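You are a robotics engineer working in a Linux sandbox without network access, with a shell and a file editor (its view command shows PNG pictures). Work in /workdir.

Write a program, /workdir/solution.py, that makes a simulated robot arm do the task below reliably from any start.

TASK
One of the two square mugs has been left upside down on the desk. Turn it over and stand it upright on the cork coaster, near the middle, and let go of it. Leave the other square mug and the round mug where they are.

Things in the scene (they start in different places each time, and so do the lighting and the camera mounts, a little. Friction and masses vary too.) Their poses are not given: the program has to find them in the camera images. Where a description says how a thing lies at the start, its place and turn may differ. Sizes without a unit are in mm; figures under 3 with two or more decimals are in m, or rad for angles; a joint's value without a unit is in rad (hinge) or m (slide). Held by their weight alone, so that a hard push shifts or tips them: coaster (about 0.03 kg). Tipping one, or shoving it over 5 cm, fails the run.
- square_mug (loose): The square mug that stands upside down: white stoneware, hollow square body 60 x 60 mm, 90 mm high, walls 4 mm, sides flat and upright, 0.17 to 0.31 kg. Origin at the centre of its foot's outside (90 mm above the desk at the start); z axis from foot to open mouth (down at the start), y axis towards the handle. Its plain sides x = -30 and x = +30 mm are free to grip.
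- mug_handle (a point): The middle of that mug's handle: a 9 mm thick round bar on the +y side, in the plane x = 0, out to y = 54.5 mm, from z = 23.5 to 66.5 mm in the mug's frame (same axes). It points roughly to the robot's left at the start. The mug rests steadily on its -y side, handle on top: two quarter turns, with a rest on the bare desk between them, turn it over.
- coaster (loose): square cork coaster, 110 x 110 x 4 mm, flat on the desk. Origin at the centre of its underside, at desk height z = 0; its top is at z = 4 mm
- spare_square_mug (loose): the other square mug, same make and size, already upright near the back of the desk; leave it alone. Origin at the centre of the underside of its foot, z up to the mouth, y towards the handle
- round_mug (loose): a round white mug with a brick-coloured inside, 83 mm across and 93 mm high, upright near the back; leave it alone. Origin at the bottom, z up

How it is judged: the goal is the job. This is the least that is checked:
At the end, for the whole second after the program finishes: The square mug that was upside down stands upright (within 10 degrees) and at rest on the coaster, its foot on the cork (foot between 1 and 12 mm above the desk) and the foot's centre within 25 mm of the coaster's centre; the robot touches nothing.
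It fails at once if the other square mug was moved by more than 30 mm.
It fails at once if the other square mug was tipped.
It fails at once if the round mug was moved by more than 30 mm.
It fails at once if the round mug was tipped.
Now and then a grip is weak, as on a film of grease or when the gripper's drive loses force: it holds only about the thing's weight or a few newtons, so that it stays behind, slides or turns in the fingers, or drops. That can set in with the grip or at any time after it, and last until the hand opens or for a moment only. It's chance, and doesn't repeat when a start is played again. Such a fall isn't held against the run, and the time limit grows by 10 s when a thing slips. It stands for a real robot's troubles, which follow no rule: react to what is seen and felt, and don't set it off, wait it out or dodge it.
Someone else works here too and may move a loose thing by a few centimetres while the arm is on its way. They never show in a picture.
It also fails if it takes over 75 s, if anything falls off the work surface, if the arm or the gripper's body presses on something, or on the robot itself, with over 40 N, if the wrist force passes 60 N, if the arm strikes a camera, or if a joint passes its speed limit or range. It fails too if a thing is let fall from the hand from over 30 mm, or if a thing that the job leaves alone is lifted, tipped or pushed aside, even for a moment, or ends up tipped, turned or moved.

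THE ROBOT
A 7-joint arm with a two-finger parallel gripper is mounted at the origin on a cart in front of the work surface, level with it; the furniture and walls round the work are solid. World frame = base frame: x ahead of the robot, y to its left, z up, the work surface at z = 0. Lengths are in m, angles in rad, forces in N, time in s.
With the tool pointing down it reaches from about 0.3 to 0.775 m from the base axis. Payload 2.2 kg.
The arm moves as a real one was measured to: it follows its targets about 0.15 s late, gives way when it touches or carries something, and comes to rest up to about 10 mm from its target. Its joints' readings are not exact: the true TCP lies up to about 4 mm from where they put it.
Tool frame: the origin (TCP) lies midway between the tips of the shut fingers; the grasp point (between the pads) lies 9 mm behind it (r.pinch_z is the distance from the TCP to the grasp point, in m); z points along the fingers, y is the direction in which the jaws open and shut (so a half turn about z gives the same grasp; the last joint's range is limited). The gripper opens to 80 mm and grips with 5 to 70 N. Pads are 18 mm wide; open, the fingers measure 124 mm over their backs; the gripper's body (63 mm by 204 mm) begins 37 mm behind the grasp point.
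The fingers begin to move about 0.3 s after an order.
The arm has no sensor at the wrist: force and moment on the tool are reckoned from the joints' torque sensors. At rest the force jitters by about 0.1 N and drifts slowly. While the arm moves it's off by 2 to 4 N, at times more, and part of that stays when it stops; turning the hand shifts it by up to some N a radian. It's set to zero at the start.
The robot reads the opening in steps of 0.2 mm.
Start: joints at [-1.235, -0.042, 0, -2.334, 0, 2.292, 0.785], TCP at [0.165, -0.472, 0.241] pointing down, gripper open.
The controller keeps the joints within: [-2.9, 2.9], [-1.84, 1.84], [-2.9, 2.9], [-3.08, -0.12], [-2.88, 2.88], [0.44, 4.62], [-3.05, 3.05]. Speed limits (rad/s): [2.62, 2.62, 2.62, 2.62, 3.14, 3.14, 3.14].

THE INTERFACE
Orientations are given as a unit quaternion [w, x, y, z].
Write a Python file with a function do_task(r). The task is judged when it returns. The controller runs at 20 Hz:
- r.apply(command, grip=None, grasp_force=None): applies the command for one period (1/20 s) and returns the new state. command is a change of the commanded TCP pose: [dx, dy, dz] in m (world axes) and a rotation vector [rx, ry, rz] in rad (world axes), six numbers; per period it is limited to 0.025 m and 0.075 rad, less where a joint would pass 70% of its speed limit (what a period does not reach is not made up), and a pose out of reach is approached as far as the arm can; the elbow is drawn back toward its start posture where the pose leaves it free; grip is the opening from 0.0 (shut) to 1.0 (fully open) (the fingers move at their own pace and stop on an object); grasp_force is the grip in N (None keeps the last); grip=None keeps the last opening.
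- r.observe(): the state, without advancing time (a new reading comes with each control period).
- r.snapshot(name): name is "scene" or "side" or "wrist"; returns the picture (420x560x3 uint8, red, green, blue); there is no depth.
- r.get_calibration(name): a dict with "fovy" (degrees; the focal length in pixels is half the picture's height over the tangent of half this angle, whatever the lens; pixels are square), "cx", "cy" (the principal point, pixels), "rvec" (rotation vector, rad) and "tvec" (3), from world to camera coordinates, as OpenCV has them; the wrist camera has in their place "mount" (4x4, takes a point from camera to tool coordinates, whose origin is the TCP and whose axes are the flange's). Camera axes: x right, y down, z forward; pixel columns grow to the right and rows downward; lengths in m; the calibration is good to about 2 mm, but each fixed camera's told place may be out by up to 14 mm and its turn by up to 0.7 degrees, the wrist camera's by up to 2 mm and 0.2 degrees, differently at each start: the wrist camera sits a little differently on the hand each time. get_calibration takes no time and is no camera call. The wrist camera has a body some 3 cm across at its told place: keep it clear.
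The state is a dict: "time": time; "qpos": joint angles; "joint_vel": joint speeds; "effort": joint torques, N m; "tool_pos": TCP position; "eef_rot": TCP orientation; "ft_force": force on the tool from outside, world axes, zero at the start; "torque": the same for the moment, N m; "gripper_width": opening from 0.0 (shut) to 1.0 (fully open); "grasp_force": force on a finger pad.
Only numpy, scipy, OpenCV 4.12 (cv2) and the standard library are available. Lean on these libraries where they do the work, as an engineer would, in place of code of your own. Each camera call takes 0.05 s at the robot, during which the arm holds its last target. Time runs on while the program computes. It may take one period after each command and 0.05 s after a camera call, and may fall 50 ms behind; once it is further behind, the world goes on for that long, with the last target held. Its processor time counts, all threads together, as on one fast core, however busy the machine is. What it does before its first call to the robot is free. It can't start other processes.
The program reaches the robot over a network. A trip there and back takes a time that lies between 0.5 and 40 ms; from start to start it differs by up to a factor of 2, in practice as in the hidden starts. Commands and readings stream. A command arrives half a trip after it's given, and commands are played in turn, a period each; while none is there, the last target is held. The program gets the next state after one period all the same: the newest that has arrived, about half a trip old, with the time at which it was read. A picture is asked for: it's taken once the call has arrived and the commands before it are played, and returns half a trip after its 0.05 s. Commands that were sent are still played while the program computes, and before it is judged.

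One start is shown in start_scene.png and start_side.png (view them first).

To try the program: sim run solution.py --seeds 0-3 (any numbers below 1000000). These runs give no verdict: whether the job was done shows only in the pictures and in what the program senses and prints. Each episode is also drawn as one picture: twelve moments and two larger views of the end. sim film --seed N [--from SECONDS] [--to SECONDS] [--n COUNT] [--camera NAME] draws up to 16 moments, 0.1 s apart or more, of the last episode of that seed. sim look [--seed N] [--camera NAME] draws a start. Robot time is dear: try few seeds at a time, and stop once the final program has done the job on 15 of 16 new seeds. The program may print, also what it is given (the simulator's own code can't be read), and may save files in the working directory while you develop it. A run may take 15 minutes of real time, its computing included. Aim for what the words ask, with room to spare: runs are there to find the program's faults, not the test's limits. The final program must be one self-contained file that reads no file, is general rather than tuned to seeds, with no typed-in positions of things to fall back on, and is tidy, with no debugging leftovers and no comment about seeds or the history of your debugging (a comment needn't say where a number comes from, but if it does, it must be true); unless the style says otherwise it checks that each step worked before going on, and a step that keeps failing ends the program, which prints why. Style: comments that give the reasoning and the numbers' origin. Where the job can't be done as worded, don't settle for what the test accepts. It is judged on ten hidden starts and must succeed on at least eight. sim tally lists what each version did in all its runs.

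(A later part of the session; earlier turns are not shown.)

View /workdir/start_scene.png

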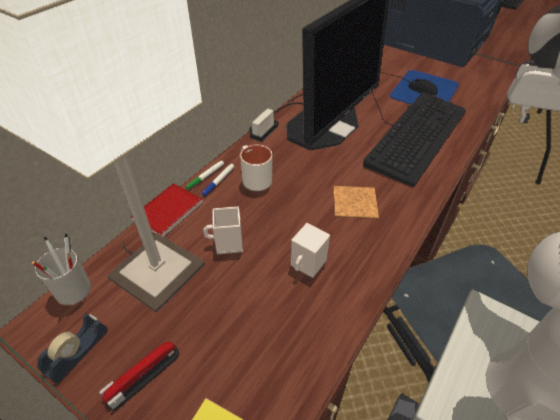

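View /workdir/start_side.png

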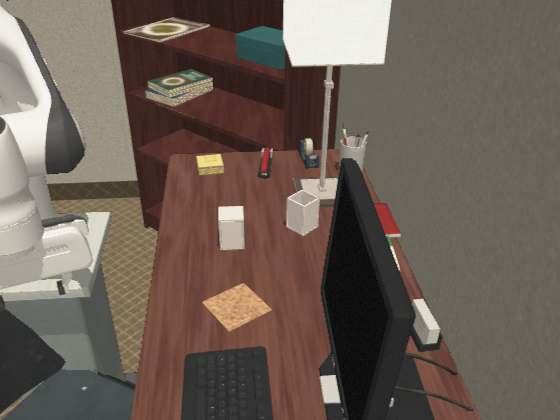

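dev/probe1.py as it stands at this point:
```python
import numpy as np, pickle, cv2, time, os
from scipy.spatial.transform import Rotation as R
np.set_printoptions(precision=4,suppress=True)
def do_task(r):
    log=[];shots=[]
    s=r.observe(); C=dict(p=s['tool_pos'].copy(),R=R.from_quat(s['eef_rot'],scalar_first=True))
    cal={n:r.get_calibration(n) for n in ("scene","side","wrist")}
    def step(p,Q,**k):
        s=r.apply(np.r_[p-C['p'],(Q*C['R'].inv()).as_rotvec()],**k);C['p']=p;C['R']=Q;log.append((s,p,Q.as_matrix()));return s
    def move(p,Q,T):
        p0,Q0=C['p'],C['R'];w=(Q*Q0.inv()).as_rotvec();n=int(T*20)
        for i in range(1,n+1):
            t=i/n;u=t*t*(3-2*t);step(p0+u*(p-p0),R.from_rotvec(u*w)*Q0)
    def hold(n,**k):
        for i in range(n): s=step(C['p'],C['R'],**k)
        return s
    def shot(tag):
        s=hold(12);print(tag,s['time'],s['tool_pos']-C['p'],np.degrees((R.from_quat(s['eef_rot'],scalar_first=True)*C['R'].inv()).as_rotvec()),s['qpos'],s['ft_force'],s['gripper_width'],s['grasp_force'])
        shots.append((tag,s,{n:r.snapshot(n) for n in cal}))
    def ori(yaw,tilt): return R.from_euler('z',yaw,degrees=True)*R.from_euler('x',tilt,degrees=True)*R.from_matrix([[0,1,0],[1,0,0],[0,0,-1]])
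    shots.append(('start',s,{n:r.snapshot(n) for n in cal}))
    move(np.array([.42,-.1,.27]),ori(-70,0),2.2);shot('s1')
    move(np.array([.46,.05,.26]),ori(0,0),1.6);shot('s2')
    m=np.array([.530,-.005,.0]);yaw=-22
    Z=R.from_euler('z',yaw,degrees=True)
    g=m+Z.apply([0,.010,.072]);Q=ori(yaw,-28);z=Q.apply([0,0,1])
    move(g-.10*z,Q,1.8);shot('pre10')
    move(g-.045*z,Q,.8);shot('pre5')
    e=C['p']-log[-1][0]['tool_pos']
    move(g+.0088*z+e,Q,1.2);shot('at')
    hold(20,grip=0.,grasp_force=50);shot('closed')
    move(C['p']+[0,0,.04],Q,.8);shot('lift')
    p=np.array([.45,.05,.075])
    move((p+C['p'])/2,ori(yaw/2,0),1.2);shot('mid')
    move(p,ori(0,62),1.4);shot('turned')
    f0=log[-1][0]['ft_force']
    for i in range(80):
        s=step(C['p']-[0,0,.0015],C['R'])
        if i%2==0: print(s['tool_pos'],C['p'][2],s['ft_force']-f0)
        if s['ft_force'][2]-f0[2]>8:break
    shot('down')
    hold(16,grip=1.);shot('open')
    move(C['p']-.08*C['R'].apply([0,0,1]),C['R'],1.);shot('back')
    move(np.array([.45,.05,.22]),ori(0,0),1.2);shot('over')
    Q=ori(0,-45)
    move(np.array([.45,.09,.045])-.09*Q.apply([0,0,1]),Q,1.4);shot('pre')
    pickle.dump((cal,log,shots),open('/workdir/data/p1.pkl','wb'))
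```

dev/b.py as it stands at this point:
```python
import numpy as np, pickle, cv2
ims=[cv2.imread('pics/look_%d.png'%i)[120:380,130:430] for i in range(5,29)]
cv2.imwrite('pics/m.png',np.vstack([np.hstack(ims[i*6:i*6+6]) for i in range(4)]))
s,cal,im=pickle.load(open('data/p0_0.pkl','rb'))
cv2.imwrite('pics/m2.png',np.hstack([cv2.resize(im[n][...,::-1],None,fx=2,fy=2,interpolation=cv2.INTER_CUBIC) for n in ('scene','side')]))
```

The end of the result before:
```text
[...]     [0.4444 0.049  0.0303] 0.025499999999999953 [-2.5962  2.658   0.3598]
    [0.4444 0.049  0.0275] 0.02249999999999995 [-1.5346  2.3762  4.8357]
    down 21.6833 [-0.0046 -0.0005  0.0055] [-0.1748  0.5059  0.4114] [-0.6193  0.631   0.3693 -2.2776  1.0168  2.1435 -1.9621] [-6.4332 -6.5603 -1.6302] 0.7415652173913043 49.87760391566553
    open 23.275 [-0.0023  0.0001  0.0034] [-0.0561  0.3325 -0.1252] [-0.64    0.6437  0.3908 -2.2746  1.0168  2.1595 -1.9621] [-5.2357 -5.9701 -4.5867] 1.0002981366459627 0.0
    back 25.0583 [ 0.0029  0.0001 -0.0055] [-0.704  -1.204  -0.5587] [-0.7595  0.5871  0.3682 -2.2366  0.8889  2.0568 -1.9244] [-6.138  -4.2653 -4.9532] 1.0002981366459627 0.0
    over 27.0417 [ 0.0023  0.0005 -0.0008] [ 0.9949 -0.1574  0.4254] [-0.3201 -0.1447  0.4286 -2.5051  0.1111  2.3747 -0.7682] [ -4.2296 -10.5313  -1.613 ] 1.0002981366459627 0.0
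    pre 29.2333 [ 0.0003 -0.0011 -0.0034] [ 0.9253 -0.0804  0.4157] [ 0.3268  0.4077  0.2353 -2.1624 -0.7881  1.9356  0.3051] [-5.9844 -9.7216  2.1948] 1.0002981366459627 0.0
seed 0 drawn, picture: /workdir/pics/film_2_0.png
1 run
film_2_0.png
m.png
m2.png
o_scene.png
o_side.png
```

```bash
cd /workdir; cat > dev/d.py <<'E'
import numpy as np, pickle, cv2
cal,log,shots=pickle.load(open('data/p1.pkl','rb'))
ims=[]
for t,s,im in shots[1:]:
    a=im['wrist'][...,::-1].copy();cv2.putText(a,t,(5,20),0,.7,(0,255,0),2);ims.append(a)
ims=[i for k,i in enumerate(ims) if k not in(4,10)]
cv2.imwrite('pics/m.png',np.vstack([np.hstack(ims[i*4:i*4+4]) for i in range(3)]))
E
python3 dev/d.py
```

View /workdir/pics/m.png

View /workdir/pics/film_2_0.png

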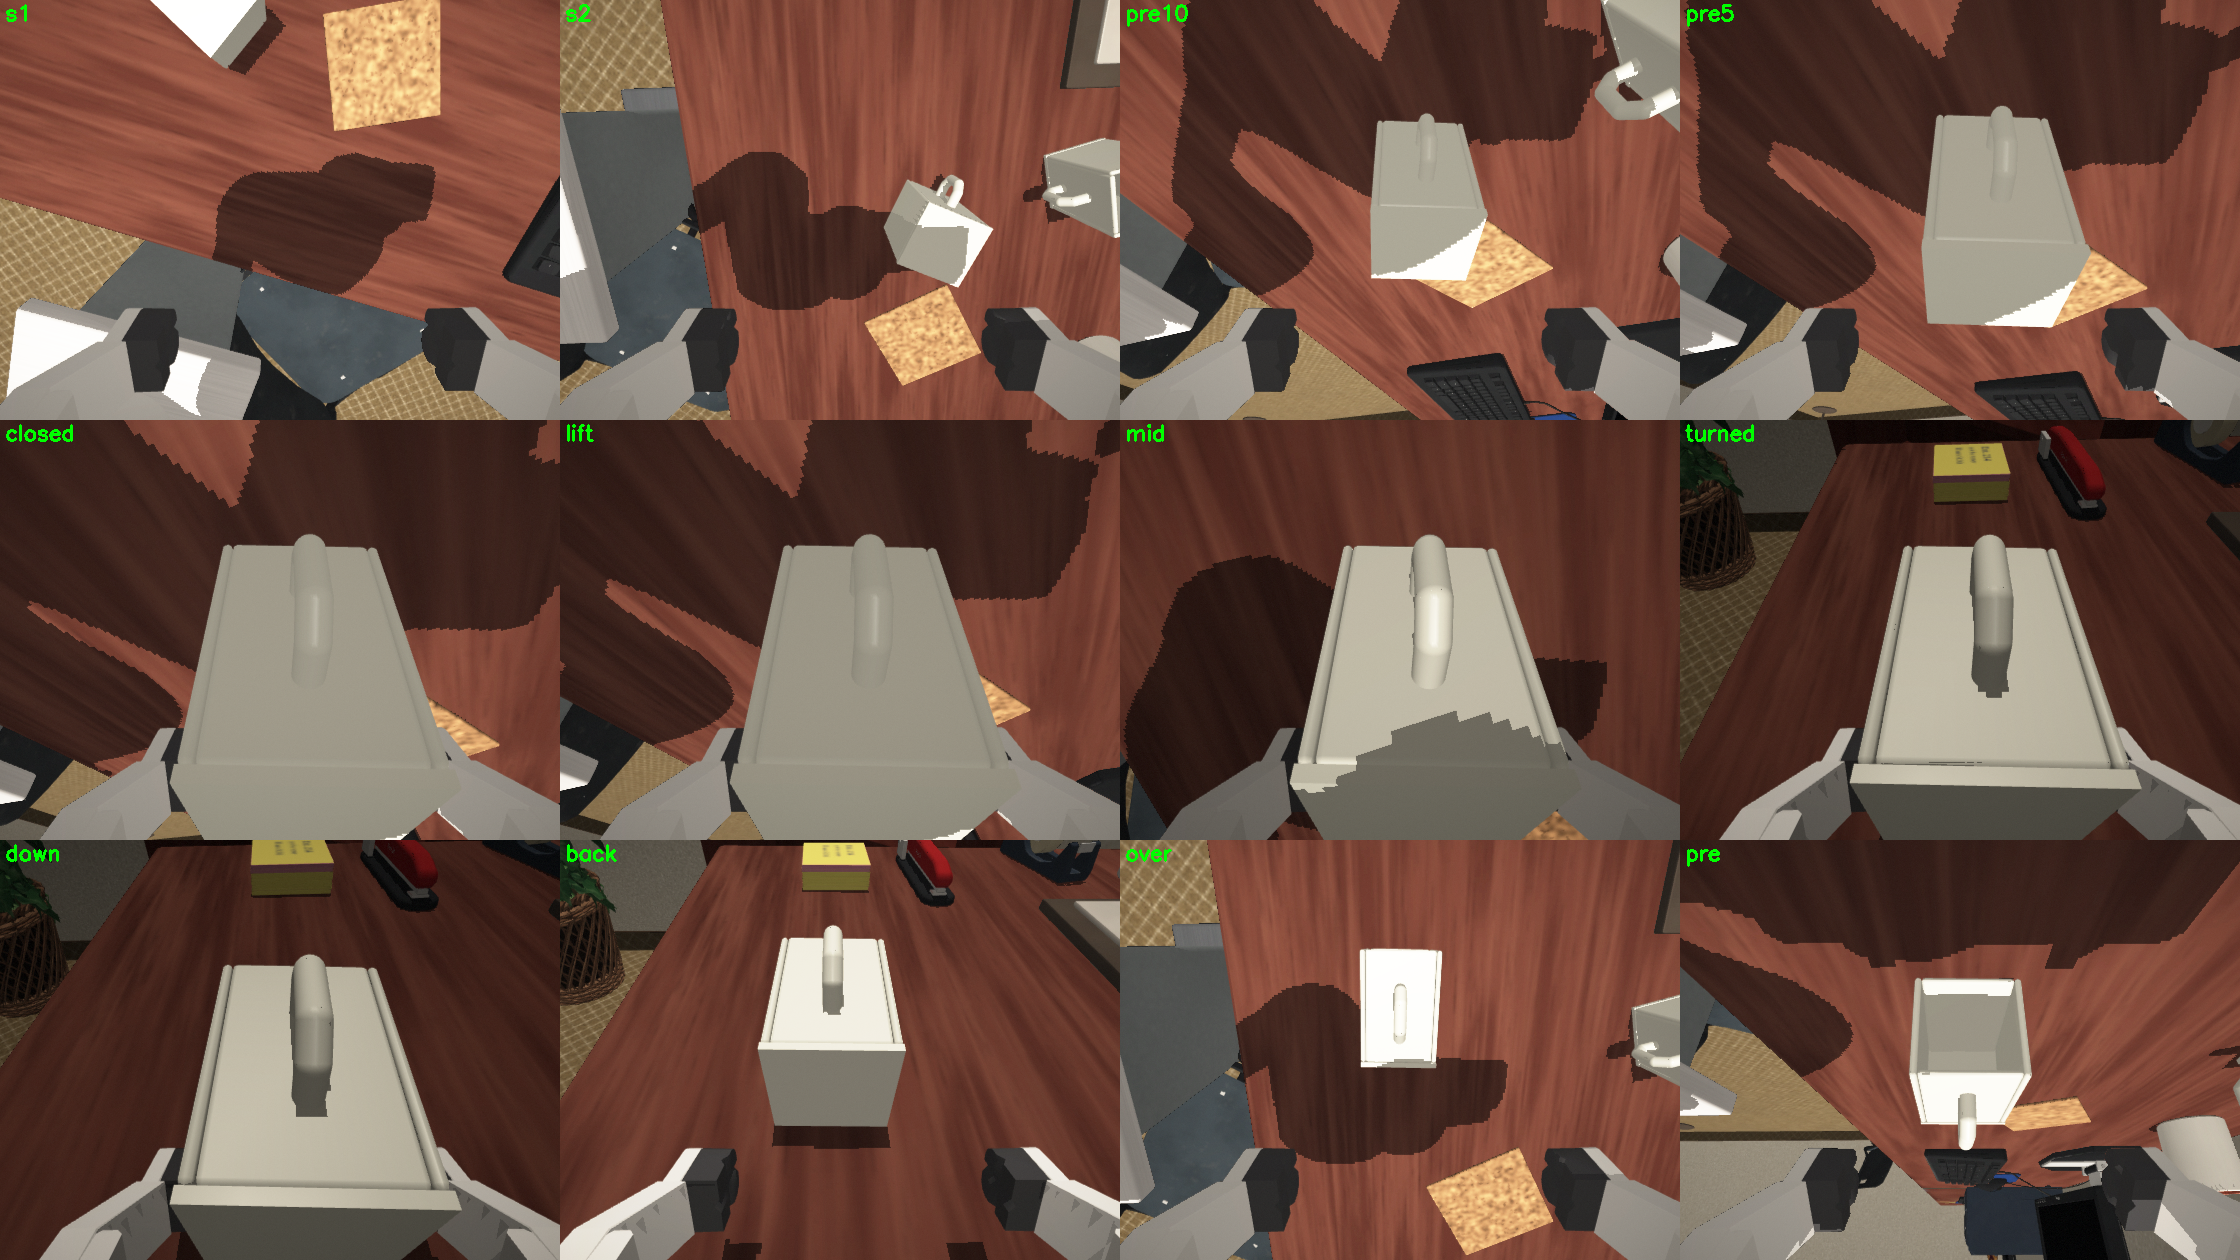

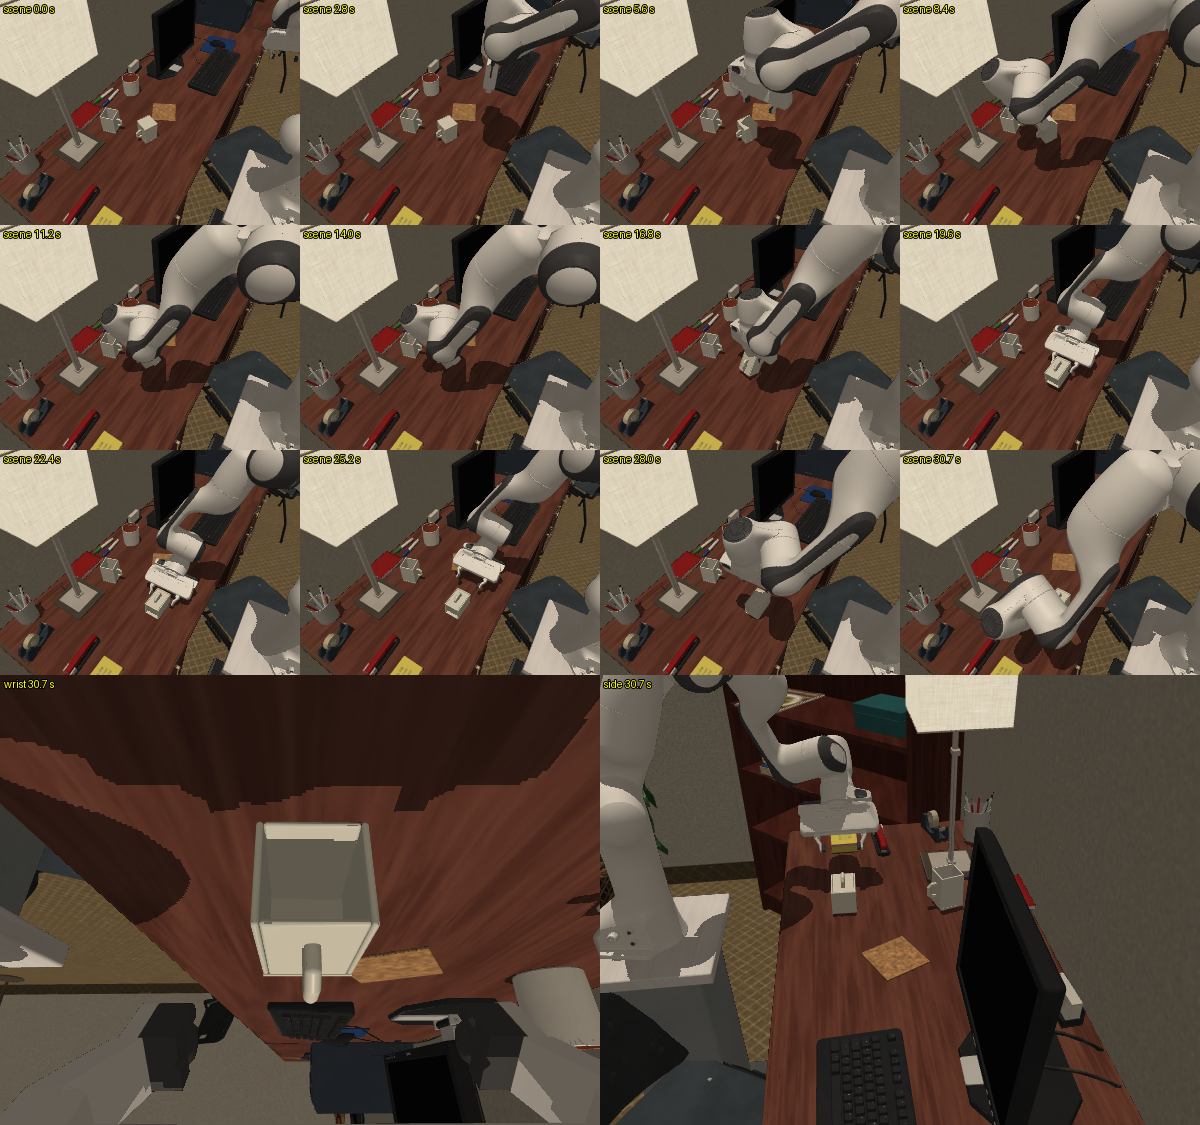

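```bash
cd /workdir; cat > dev/probe2.py <<'E'
import numpy as np, pickle, cv2, time, os
from scipy.spatial.transform import Rotation as R
def do_task(r):
    log=[];shots=[]
    s=r.observe(); C=dict(p=s['tool_pos'].copy(),R=R.from_quat(s['eef_rot'],scalar_first=True))
    cal={n:r.get_calibration(n) for n in ("scene","side","wrist")}
    def step(p,Q,**k):
        s=r.apply(np.r_[p-C['p'],(Q*C['R'].inv()).as_rotvec()],**k);C['p']=p;C['R']=Q;log.append((s,p,Q.as_matrix()));return s
    def move(p,Q,T):
        p0,Q0=C['p'],C['R'];w=(Q*Q0.inv()).as_rotvec();n=int(T*20)
        for i in range(1,n+1):
            t=i/n;u=t*t*(3-2*t);step(p0+u*(p-p0),R.from_rotvec(u*w)*Q0)
    shots.append(('start',s,{n:r.snapshot(n) for n in cal}))
    move(np.array([.37,-.03,.31]),R.from_euler('ZYX',[0,-41,180],degrees=True),2.2)
    for i in range(8): s=step(C['p'],C['R'])
    shots.append(('survey',s,{n:r.snapshot(n) for n in cal}))
    print(np.round(s['qpos'],2))
    pickle.dump((cal,log,shots),open('/workdir/data/p2_%d.pkl'%int(cal['wrist']['cx']*1000),'wb'))
E
sim run dev/probe2.py --seeds 10-14 | grep -v drawn; sim run dev/probe2.py --seeds 20-23 | grep -v drawn
cat > dev/d.py <<'E'
import numpy as np, pickle, cv2,glob,os
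ims=[];i2=[]
for f in sorted(glob.glob('data/p2_*'),key=os.path.getmtime):
    cal,log,shots=pickle.load(open(f,'rb'))
    ims.append(shots[1][2]['wrist'][...,::-1]);i2.append(shots[1][2])
cv2.imwrite('pics/m.png',np.vstack([np.hstack(ims[i*3:i*3+3]) for i in range(3)]))
cv2.imwrite('pics/m2.png',np.vstack([np.hstack([x[n][...,::-1] for x in i2[3:6]]) for n in ('scene','side')]))
E
python3 dev/d.py
```

View /workdir/pics/m.png

View /workdir/pics/m2.png

```text
seed 10: ran (4.33 s)
  peaks (forces smoothed over 0.04 s; joint_speed as a share of its limit): {'wrist_N': 1.0, 'joint_speed': 0.46}
  printed:
    [-0.31 -0.88  0.42 -3.06  0.94  2.81  0.05]
seed 11: ran (4.28 s)
  peaks (forces smoothed over 0.04 s; joint_speed as a share of its limit): {'wrist_N': 1.0, 'joint_speed': 0.46}
  printed:
    [-0.31 -0.88  0.42 -3.06  0.94  2.81  0.05]
seed 12: ran (4.28 s)
  peaks (forces smoothed over 0.04 s; joint_speed as a share of its limit): {'wrist_N': 1.0, 'joint_speed': 0.46}
  printed:
    [-0.31 -0.88  0.42 -3.06  0.94  2.81  0.05]
seed 13: ran (4.27 s)
  peaks (forces smoothed over 0.04 s; joint_speed as a share of its limit): {'wrist_N': 0.99, 'joint_speed': 0.46}
  printed:
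    [-0.31 -0.88  0.42 -3.06  0.94  2.81  0.05]
seed 14: ran (4.3 s)
  peaks (forces smoothed over 0.04 s; joint_speed as a share of its limit): {'wrist_N': 1.0, 'joint_speed': 0.46}
  printed:
    [-0.31 -0.88  0.42 -3.06  0.94  2.81  0.05]
5 run
seed 20: ran (4.28 s)
  peaks (forces smoothed over 0.04 s; joint_speed as a share of its limit): {'wrist_N': 1.0, 'joint_speed': 0.46}; upsets: ['square_mug was moved 26 mm at 1.7 s']
  printed:
    [-0.31 -0.88  0.42 -3.06  0.94  2.81  0.05]
seed 21: ran (4.31 s)
  peaks (forces smoothed over 0.04 s; joint_speed as a share of its limit): {'wrist_N': 1.0, 'joint_speed': 0.46}
  printed:
    [-0.31 -0.88  0.42 -3.06  0.94  2.81  0.05]
seed 22: ran (4.32 s)
  peaks (forces smoothed over 0.04 s; joint_speed as a share of its limit): {'wrist_N': 1.0, 'joint_speed': 0.46}
  printed:
    [-0.31 -0.88  0.42 -3.06  0.94  2.81  0.05]
seed 23: ran (4.28 s)
  peaks (forces smoothed over 0.04 s; joint_speed as a share of its limit): {'wrist_N': 1.0, 'joint_speed': 0.46}
  printed:
    [-0.31 -0.88  0.42 -3.06  0.94  2.81  0.05]
4 run
Traceback (most recent call last):
  File "/workdir/dev/d.py", line 6, in <module>
    cv2.imwrite('pics/m.png',np.vstack([np.hstack(ims[i*3:i*3+3]) for i in range(3)]))
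                                        ~~~~~~~~~^^^^^^^^^^^^^^^^
ValueError: need at least one array to concatenate
```

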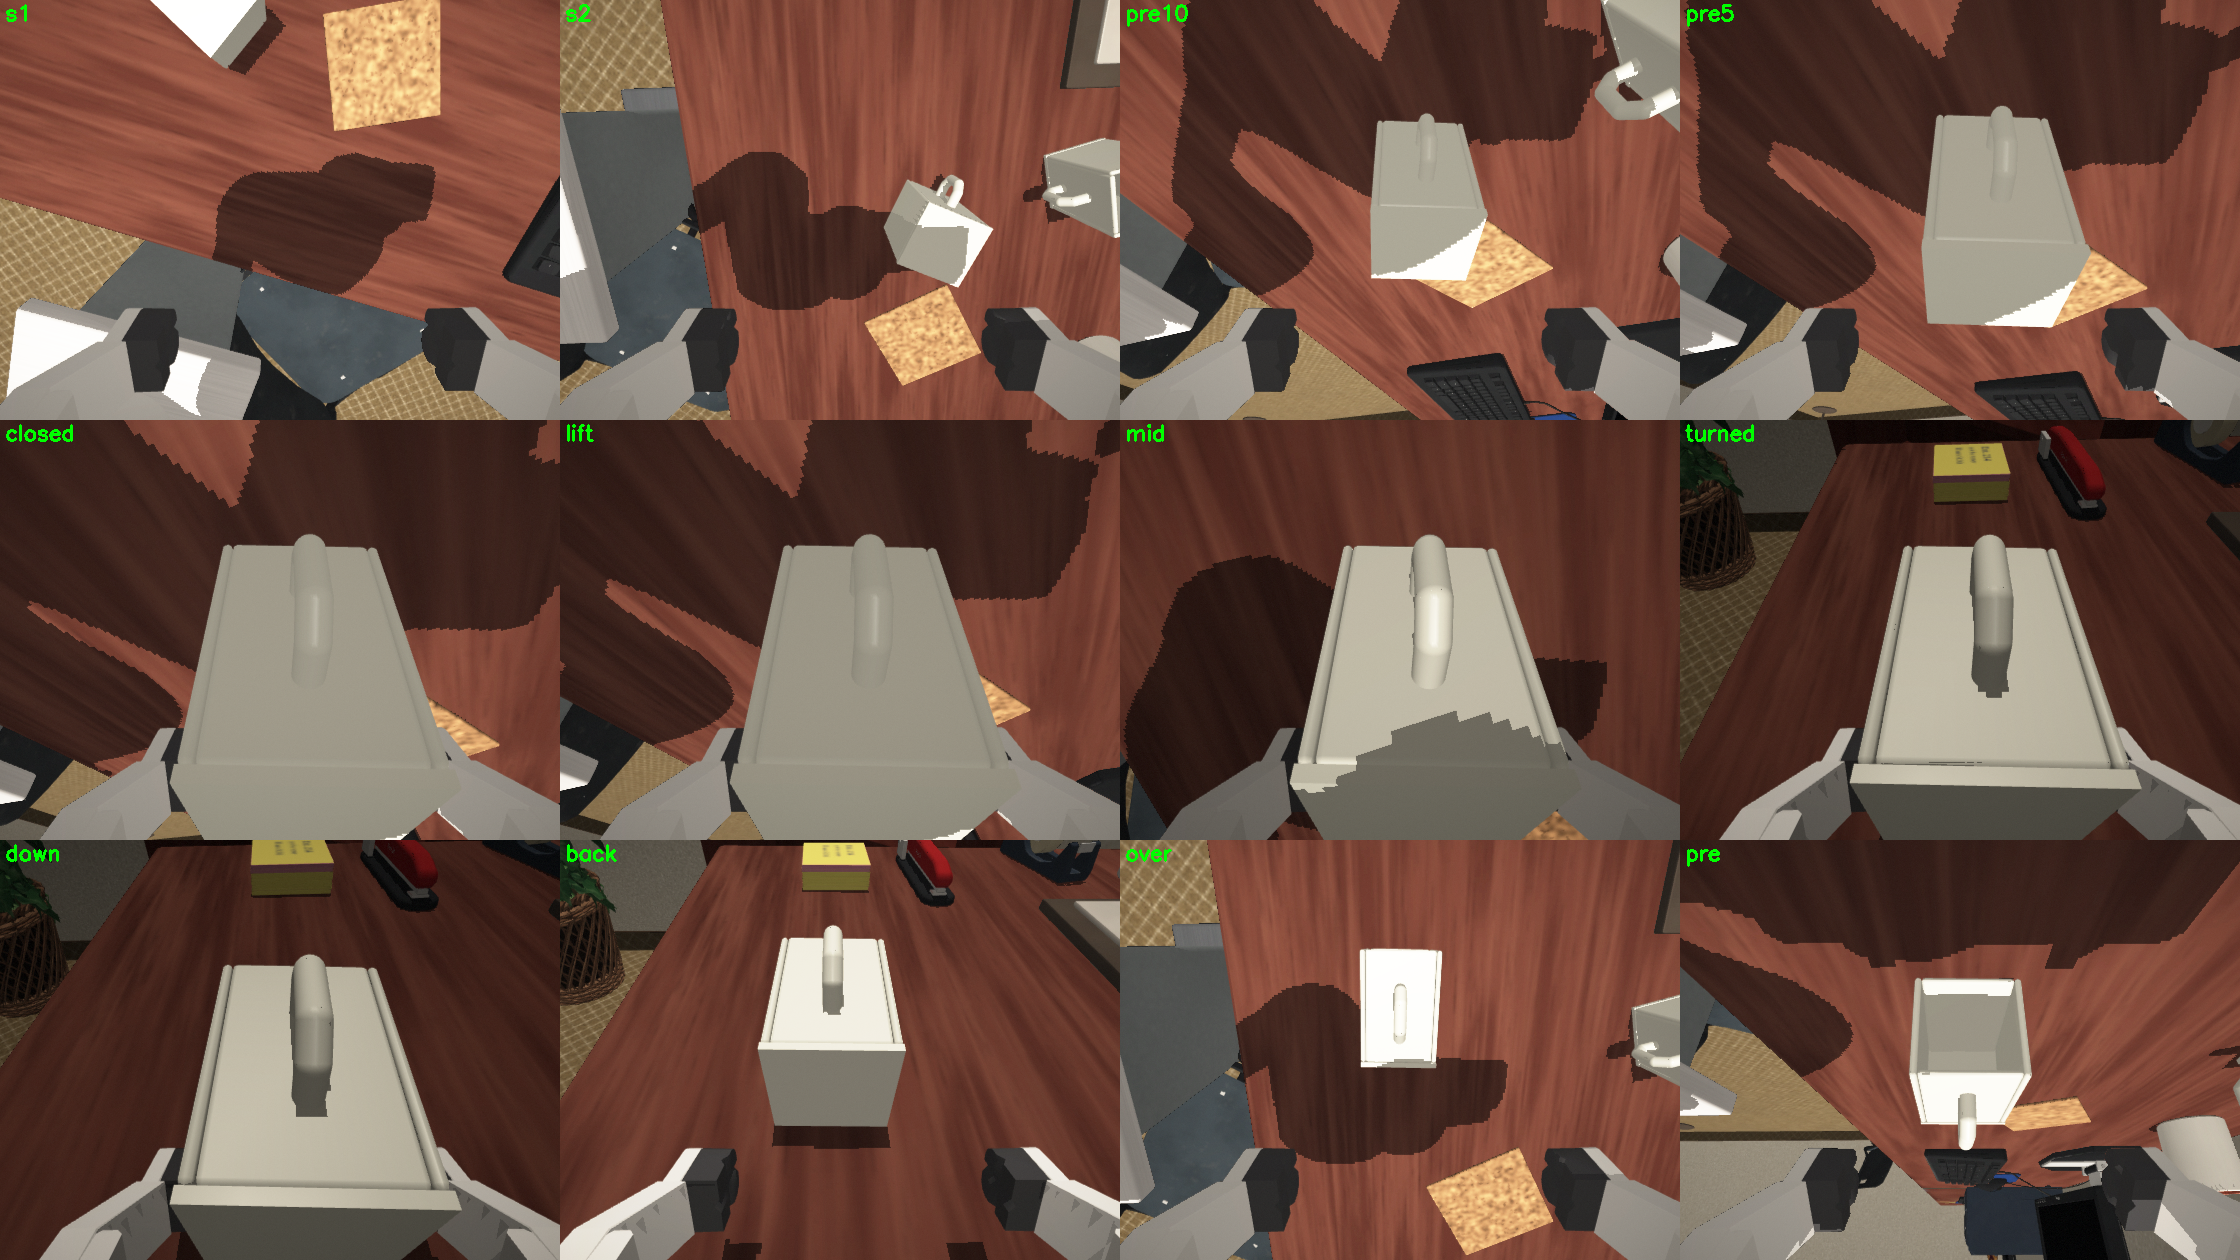

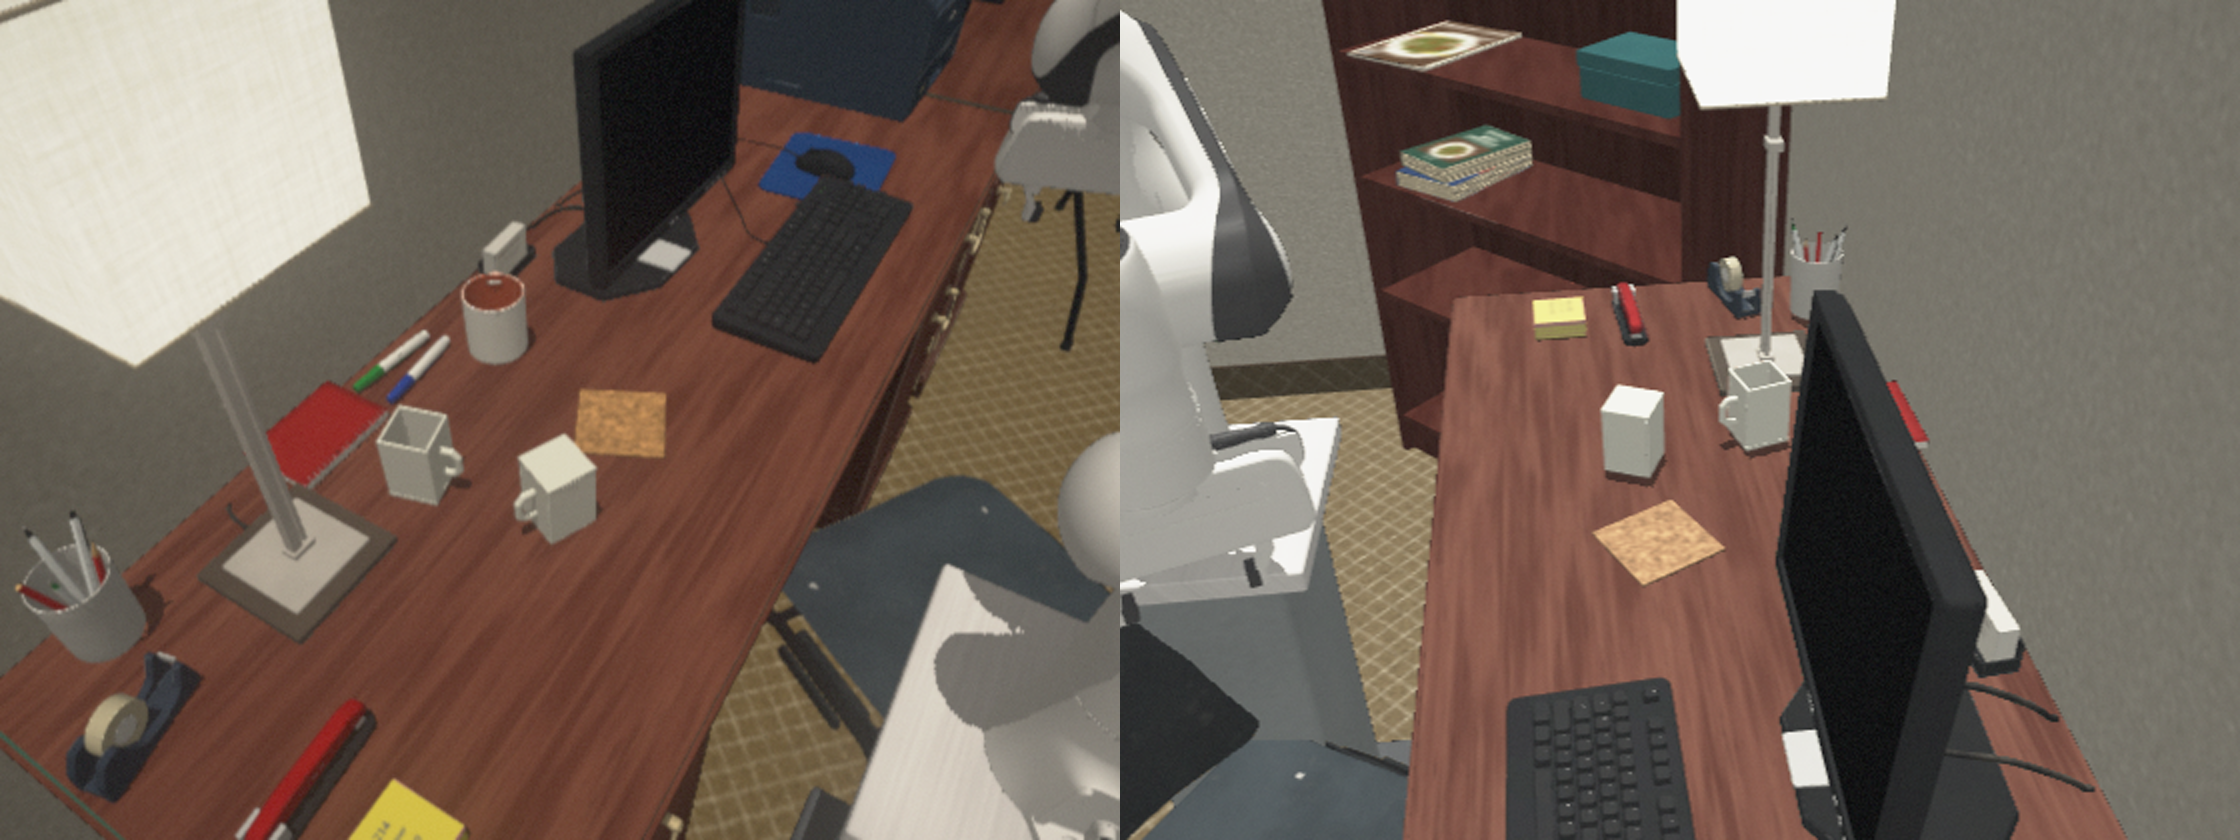

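```bash
cd /workdir; ls -la data pics | grep -v look; python3 -c "
import pickle,glob,cv2,numpy as np
f=glob.glob('data/p2_*')[0]
cal,log,shots=pickle.load(open(f,'rb'));print(cal)
cv2.imwrite('pics/m.png',np.hstack([shots[1][2][n][...,::-1] for n in cal]))"
```

View /workdir/pics/m.png

```text
data:
total 37616
drwxr-xr-x 2 agent agent     4096 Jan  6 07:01 .
drwxr-xr-x 5 agent agent     4096 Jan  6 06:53 ..
-rw-r--r-- 1 agent agent  2118280 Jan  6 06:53 p0_0.pkl
-rw-r--r-- 1 agent agent 32114704 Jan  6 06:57 p1.pkl
-rw-r--r-- 1 agent agent  4270927 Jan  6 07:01 p2_274430.pkl

pics:
total 25392
drwxr-xr-x 2 agent agent    4096 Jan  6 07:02 .
drwxr-xr-x 5 agent agent    4096 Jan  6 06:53 ..
-rw-r--r-- 1 agent agent  778542 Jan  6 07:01 film_11_20.png
-rw-r--r-- 1 agent agent  841349 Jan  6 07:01 film_11_21.png
-rw-r--r-- 1 agent agent  897389 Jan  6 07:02 film_11_22.png
-rw-r--r-- 1 agent agent  840708 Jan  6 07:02 film_11_23.png
-rw-r--r-- 1 agent agent  923407 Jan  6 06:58 film_2_0.png
-rw-r--r-- 1 agent agent  816903 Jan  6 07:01 film_7_10.png
-rw-r--r-- 1 agent agent  825175 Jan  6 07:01 film_7_11.png
-rw-r--r-- 1 agent agent  853118 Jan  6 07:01 film_7_12.png
-rw-r--r-- 1 agent agent  831133 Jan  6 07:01 film_7_13.png
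-rw-r--r-- 1 agent agent  813197 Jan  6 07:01 film_7_14.png
-rw-r--r-- 1 agent agent 3718833 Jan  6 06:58 m.png
-rw-r--r-- 1 agent agent 2205492 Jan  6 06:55 m2.png
-rw-r--r-- 1 agent agent  753119 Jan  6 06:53 o_scene.png
-rw-r--r-- 1 agent agent  835576 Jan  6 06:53 o_side.png
{'scene': {'fovy': 53.02321837818824, 'cx': 283.3507717853912, 'cy': 211.8989651775224, 'rvec': array([ 0.86285449, -2.57621673,  1.06055038]), 'tvec': array([0.43788453, 0.31930258, 0.76099325])}, 'side': {'fovy': 41.41911917215521, 'cx': 273.1036334655583, 'cy': 214.58166410839485, 'rvec': array([ 2.14313944, -0.09307627,  0.04366812]), 'tvec': array([-0.5560893 ,  0.09160584,  1.38641515])}, 'wrist': {'fovy': 63.9154717753245, 'cx': 274.4306449177413, 'cy': 210.39106198574964, 'mount': array([[-1.92608278e-04, -9.45909198e-01, -3.24431428e-01,
         7.02916882e-02],
       [ 9.99999829e-01, -3.61384602e-04,  4.59970156e-04,
        -9.72249515e-03],
       [-5.52334524e-04, -3.24431284e-01,  9.45909106e-01,
        -9.17229183e-02],
       [ 0.00000000e+00,  0.00000000e+00,  0.00000000e+00,
         1.00000000e+00]])}}
```

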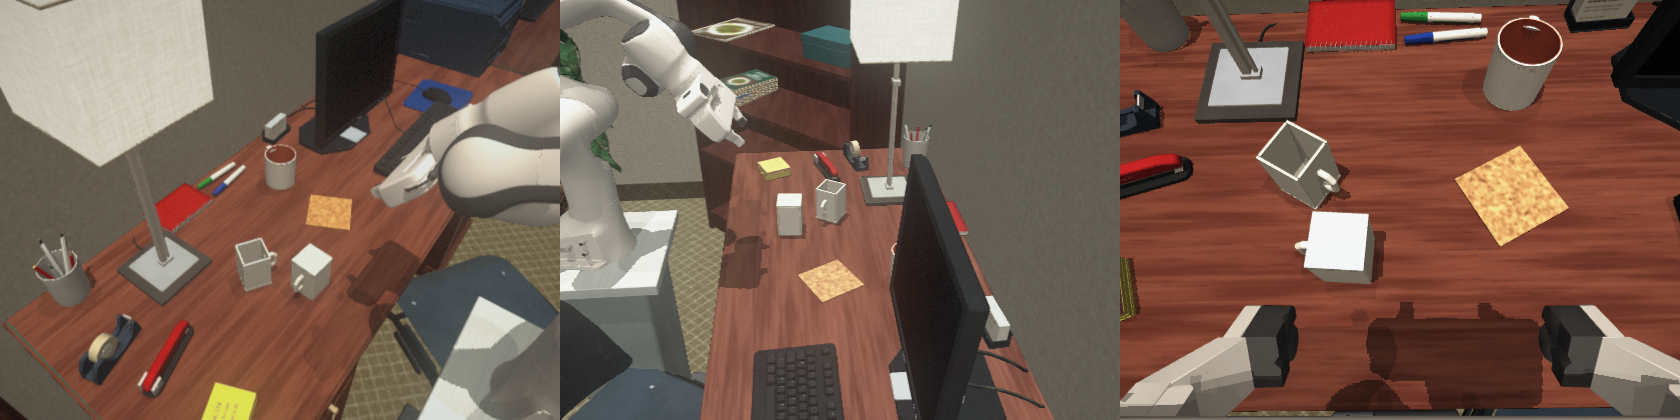

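```bash
cd /workdir; cat > dev/e.py <<'E'
import numpy as np, pickle, cv2,glob
from scipy.spatial.transform import Rotation as R
np.set_printoptions(precision=2,suppress=True,linewidth=200)
def ch(im):
    x=np.log(cv2.GaussianBlur(im.astype('f'),(0,0),.6)+3);return x[...,0]-x[...,1],x[...,1]-x[...,2]
def hist(im):
    a,b=ch(im);H=np.histogram2d(b.ravel(),a.ravel(),bins=(150,200),range=((-.4,1.1),(-.4,1.2)))[0]
    H=cv2.applyColorMap((np.log1p(H)/np.log(600)*255).clip(0,255).astype('u1'),cv2.COLORMAP_JET)
    for v in (0,.4,.8):
        cv2.line(H,(int((v+.4)*125),0),(int((v+.4)*125),150),(255,255,255));cv2.line(H,(0,int((v+.4)*100)),(200,int((v+.4)*100)),(255,255,255))
    return cv2.resize(H,(300,225))
ims=[cv2.imread('pics/look_%d.png'%i)[170:320,215:385,::-1] for i in range(5,29)]
cal,log,shots=pickle.load(open('data/p1.pkl','rb'))
ims+=[shots[i][2]['wrist'][:300,100:500] for i in (1,2,3,6,10)]
cal2,log2,shots2=pickle.load(open(glob.glob('data/p2_*')[0],'rb'));ims.append(shots2[1][2]['wrist'][100:300,100:500])
h=[hist(i) for i in ims]
cv2.imwrite('pics/m.png',np.vstack([np.hstack(h[i*6:i*6+6]) for i in range(5)]))
DH=[(0,.333,0),(0,0,-np.pi/2),(0,.316,np.pi/2),(.0825,0,np.pi/2),(-.0825,.384,-np.pi/2),(0,0,np.pi/2),(.088,0,np.pi/2)]
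def fk(qs):
    T=np.eye(4);F=[]
    for (a,d,al),q in zip(DH,qs):
        ca,sa,c,sn=np.cos(al),np.sin(al),np.cos(q),np.sin(q)
        T=T@np.array([[c,-sn,0,a],[sn*ca,c*ca,-sa,-d*sa],[sn*sa,c*sa,ca,d*ca],[0,0,0,1]]);F.append(T)
    E=np.eye(4);E[:3,:3]=R.from_euler('z',-np.pi/4).as_matrix();E[2,3]=.2192
    F=np.array(F);T=T@E
    return T,np.vstack([np.cross(F[:,:3,2],T[:3,3]-F[:,:3,3]).T,F[:,:3,2].T])
q0=np.array([-1.235, -0.042, 0, -2.334, 0, 2.292, 0.785])
for name,W in (('all',np.ones(7)),('q3',np.eye(7)[2]),('q234',np.array([0,1,1,1,0,0,0])),('no1',np.array([0,1,1,1,1,1,1])),('no17',np.array([0,1,1,1,1,1,0]))):
  for k in (0,.01,.02,.05,.1,.2,.4):
    out=[]
    for L in (log,log2):
        q=q0.copy();err=[]
        for i,(s,p,Q) in enumerate(L[:-4]):
            for it in range(2):
                T,J=fk(q);Jp=np.linalg.pinv(J);e=np.r_[p-T[:3,3],R.from_matrix(Q@T[:3,:3].T).as_rotvec()]
                q=q+Jp@e+(it==0)*k*(np.eye(7)-Jp@J)@(W*(q0-q))
            err.append(q-L[i+4][0]['qpos'])
        out.append(np.abs(err).mean(0))
    print(name,k,out)
E
python3 dev/e.py
```

View /workdir/pics/m.png

```text
all 0 [array([0.66, 0.21, 0.63, 0.03, 0.41, 0.14, 0.28]), array([0.06, 0.03, 0.08, 0.04, 0.12, 0.07, 0.09])]
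all 0.01 [array([0.67, 0.28, 0.62, 0.03, 0.53, 0.15, 0.36]), array([0.07, 0.03, 0.09, 0.04, 0.13, 0.07, 0.1 ])]
all 0.02 [array([0.62, 0.26, 0.57, 0.04, 0.53, 0.15, 0.37]), array([0.07, 0.03, 0.1 , 0.04, 0.15, 0.08, 0.11])]
all 0.05 [array([0.63, 0.27, 0.57, 0.03, 0.55, 0.15, 0.38]), array([0.08, 0.03, 0.13, 0.04, 0.19, 0.08, 0.13])]
all 0.1 [array([0.62, 0.27, 0.57, 0.03, 0.55, 0.15, 0.38]), array([0.09, 0.03, 0.15, 0.05, 0.23, 0.09, 0.15])]
all 0.2 [array([0.62, 0.27, 0.57, 0.03, 0.56, 0.15, 0.38]), array([0.1 , 0.03, 0.18, 0.05, 0.26, 0.09, 0.17])]
all 0.4 [array([0.62, 0.27, 0.57, 0.03, 0.56, 0.15, 0.38]), array([0.11, 0.03, 0.19, 0.05, 0.29, 0.09, 0.18])]
q3 0 [array([0.66, 0.21, 0.63, 0.03, 0.41, 0.14, 0.28]), array([0.06, 0.03, 0.08, 0.04, 0.12, 0.07, 0.09])]
q3 0.01 [array([0.23, 0.04, 0.23, 0.02, 0.11, 0.06, 0.08]), array([0.06, 0.03, 0.08, 0.04, 0.12, 0.07, 0.09])]
q3 0.02 [array([0.14, 0.02, 0.14, 0.01, 0.06, 0.03, 0.05]), array([0.06, 0.03, 0.09, 0.04, 0.12, 0.07, 0.09])]
q3 0.05 [array([0.15, 0.02, 0.16, 0.02, 0.07, 0.04, 0.04]), array([0.07, 0.03, 0.09, 0.04, 0.13, 0.07, 0.1 ])]
q3 0.1 [array([0.19, 0.02, 0.19, 0.02, 0.08, 0.05, 0.05]), array([0.07, 0.03, 0.11, 0.04, 0.15, 0.08, 0.1 ])]
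q3 0.2 [array([0.21, 0.02, 0.21, 0.02, 0.09, 0.06, 0.05]), array([0.08, 0.03, 0.12, 0.04, 0.17, 0.08, 0.12])]
q3 0.4 [array([0.22, 0.02, 0.22, 0.02, 0.09, 0.06, 0.05]), array([0.08, 0.03, 0.14, 0.05, 0.19, 0.08, 0.13])]
q234 0 [array([0.66, 0.21, 0.63, 0.03, 0.41, 0.14, 0.28]), array([0.06, 0.03, 0.08, 0.04, 0.12, 0.07, 0.09])]
q234 0.01 [array([0.19, 0.03, 0.19, 0.01, 0.09, 0.05, 0.06]), array([0.06, 0.03, 0.08, 0.04, 0.12, 0.07, 0.09])]
q234 0.02 [array([0.14, 0.02, 0.14, 0.01, 0.06, 0.03, 0.05]), array([0.06, 0.03, 0.08, 0.04, 0.12, 0.07, 0.09])]
q234 0.05 [array([0.16, 0.02, 0.16, 0.02, 0.07, 0.05, 0.04]), array([0.06, 0.03, 0.09, 0.04, 0.12, 0.07, 0.09])]
q234 0.1 [array([0.19, 0.02, 0.19, 0.02, 0.08, 0.05, 0.05]), array([0.07, 0.03, 0.09, 0.04, 0.13, 0.07, 0.09])]
q234 0.2 [array([0.21, 0.02, 0.21, 0.02, 0.08, 0.06, 0.05]), array([0.07, 0.03, 0.1 , 0.04, 0.14, 0.07, 0.1 ])]
q234 0.4 [array([0.22, 0.02, 0.22, 0.02, 0.09, 0.06, 0.05]), array([0.07, 0.03, 0.11, 0.04, 0.14, 0.08, 0.1 ])]
no1 0 [array([0.66, 0.21, 0.63, 0.03, 0.41, 0.14, 0.28]), array([0.06, 0.03, 0.08, 0.04, 0.12, 0.07, 0.09])]
no1 0.01 [array([0.44, 0.14, 0.42, 0.02, 0.23, 0.1 , 0.16]), array([0.07, 0.03, 0.1 , 0.04, 0.15, 0.08, 0.11])]
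no1 0.02 [array([0.36, 0.16, 0.33, 0.03, 0.28, 0.11, 0.19]), array([0.08, 0.03, 0.12, 0.04, 0.18, 0.08, 0.12])]
no1 0.05 [array([0.43, 0.23, 0.38, 0.03, 0.41, 0.11, 0.28]), array([0.1 , 0.03, 0.17, 0.05, 0.25, 0.09, 0.16])]
no1 0.1 [array([0.46, 0.25, 0.4 , 0.03, 0.45, 0.11, 0.31]), array([0.12, 0.03, 0.21, 0.05, 0.31, 0.09, 0.2 ])]
no1 0.2 [array([0.47, 0.26, 0.42, 0.03, 0.47, 0.11, 0.32]), array([0.14, 0.03, 0.24, 0.05, 0.37, 0.1 , 0.23])]
no1 0.4 [array([0.49, 0.26, 0.43, 0.03, 0.48, 0.11, 0.33]), array([0.16, 0.03, 0.27, 0.05, 0.4 , 0.1 , 0.25])]
no17 0 [array([0.66, 0.21, 0.63, 0.03, 0.41, 0.14, 0.28]), array([0.06, 0.03, 0.08, 0.04, 0.12, 0.07, 0.09])]
no17 0.01 [array([0.15, 0.02, 0.15, 0.01, 0.06, 0.03, 0.05]), array([0.07, 0.03, 0.09, 0.04, 0.14, 0.07, 0.1 ])]
no17 0.02 [array([0.05, 0.02, 0.05, 0.01, 0.02, 0.02, 0.02]), array([0.07, 0.03, 0.11, 0.04, 0.15, 0.08, 0.11])]
no17 0.05 [array([0.04, 0.01, 0.04, 0.01, 0.02, 0.02, 0.01]), array([0.08, 0.03, 0.14, 0.05, 0.2 , 0.08, 0.13])]
no17 0.1 [array([0.08, 0.02, 0.09, 0.01, 0.03, 0.02, 0.02]), array([0.1 , 0.03, 0.17, 0.05, 0.25, 0.09, 0.16])]
no17 0.2 [array([0.11, 0.02, 0.11, 0.01, 0.04, 0.02, 0.02]), array([0.12, 0.03, 0.2 , 0.05, 0.3 , 0.09, 0.19])]
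no17 0.4 [array([0.13, 0.02, 0.13, 0.01, 0.04, 0.02, 0.03]), array([0.13, 0.03, 0.22, 0.05, 0.33, 0.09, 0.21])]
```

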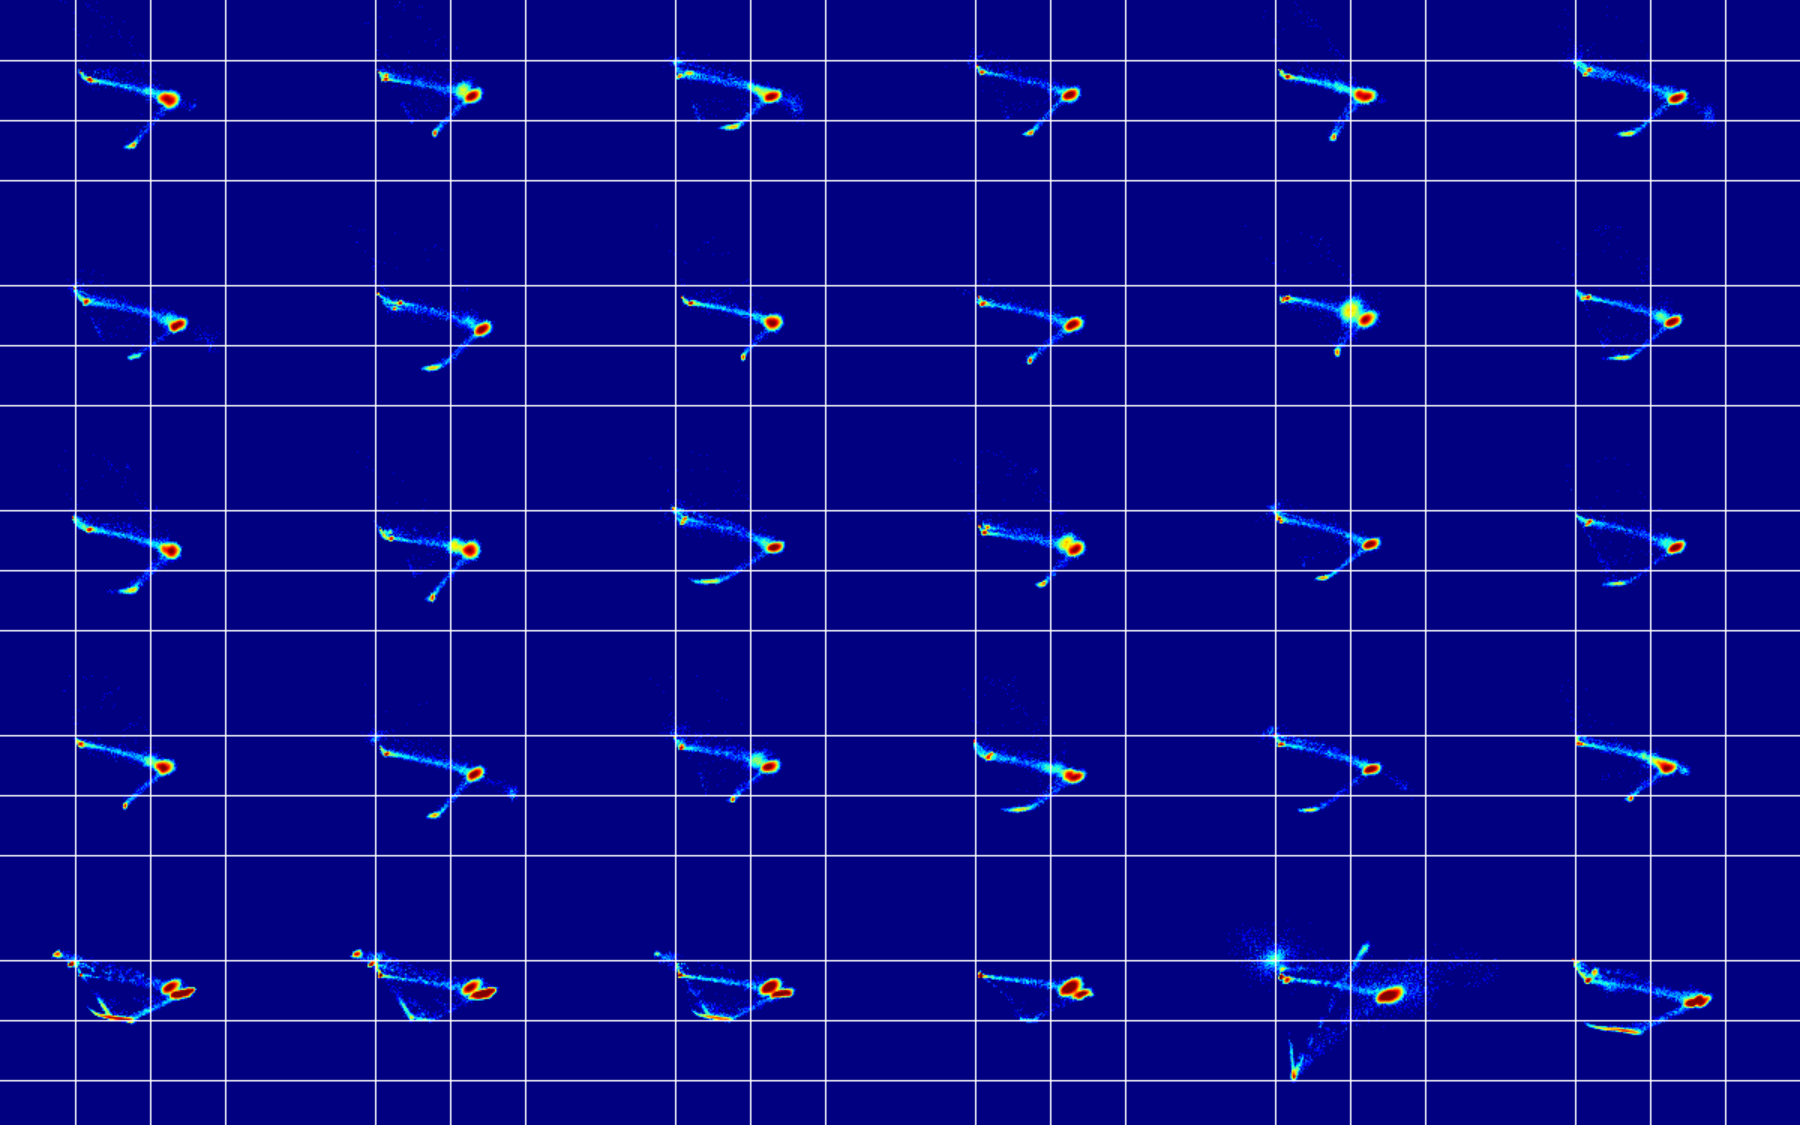

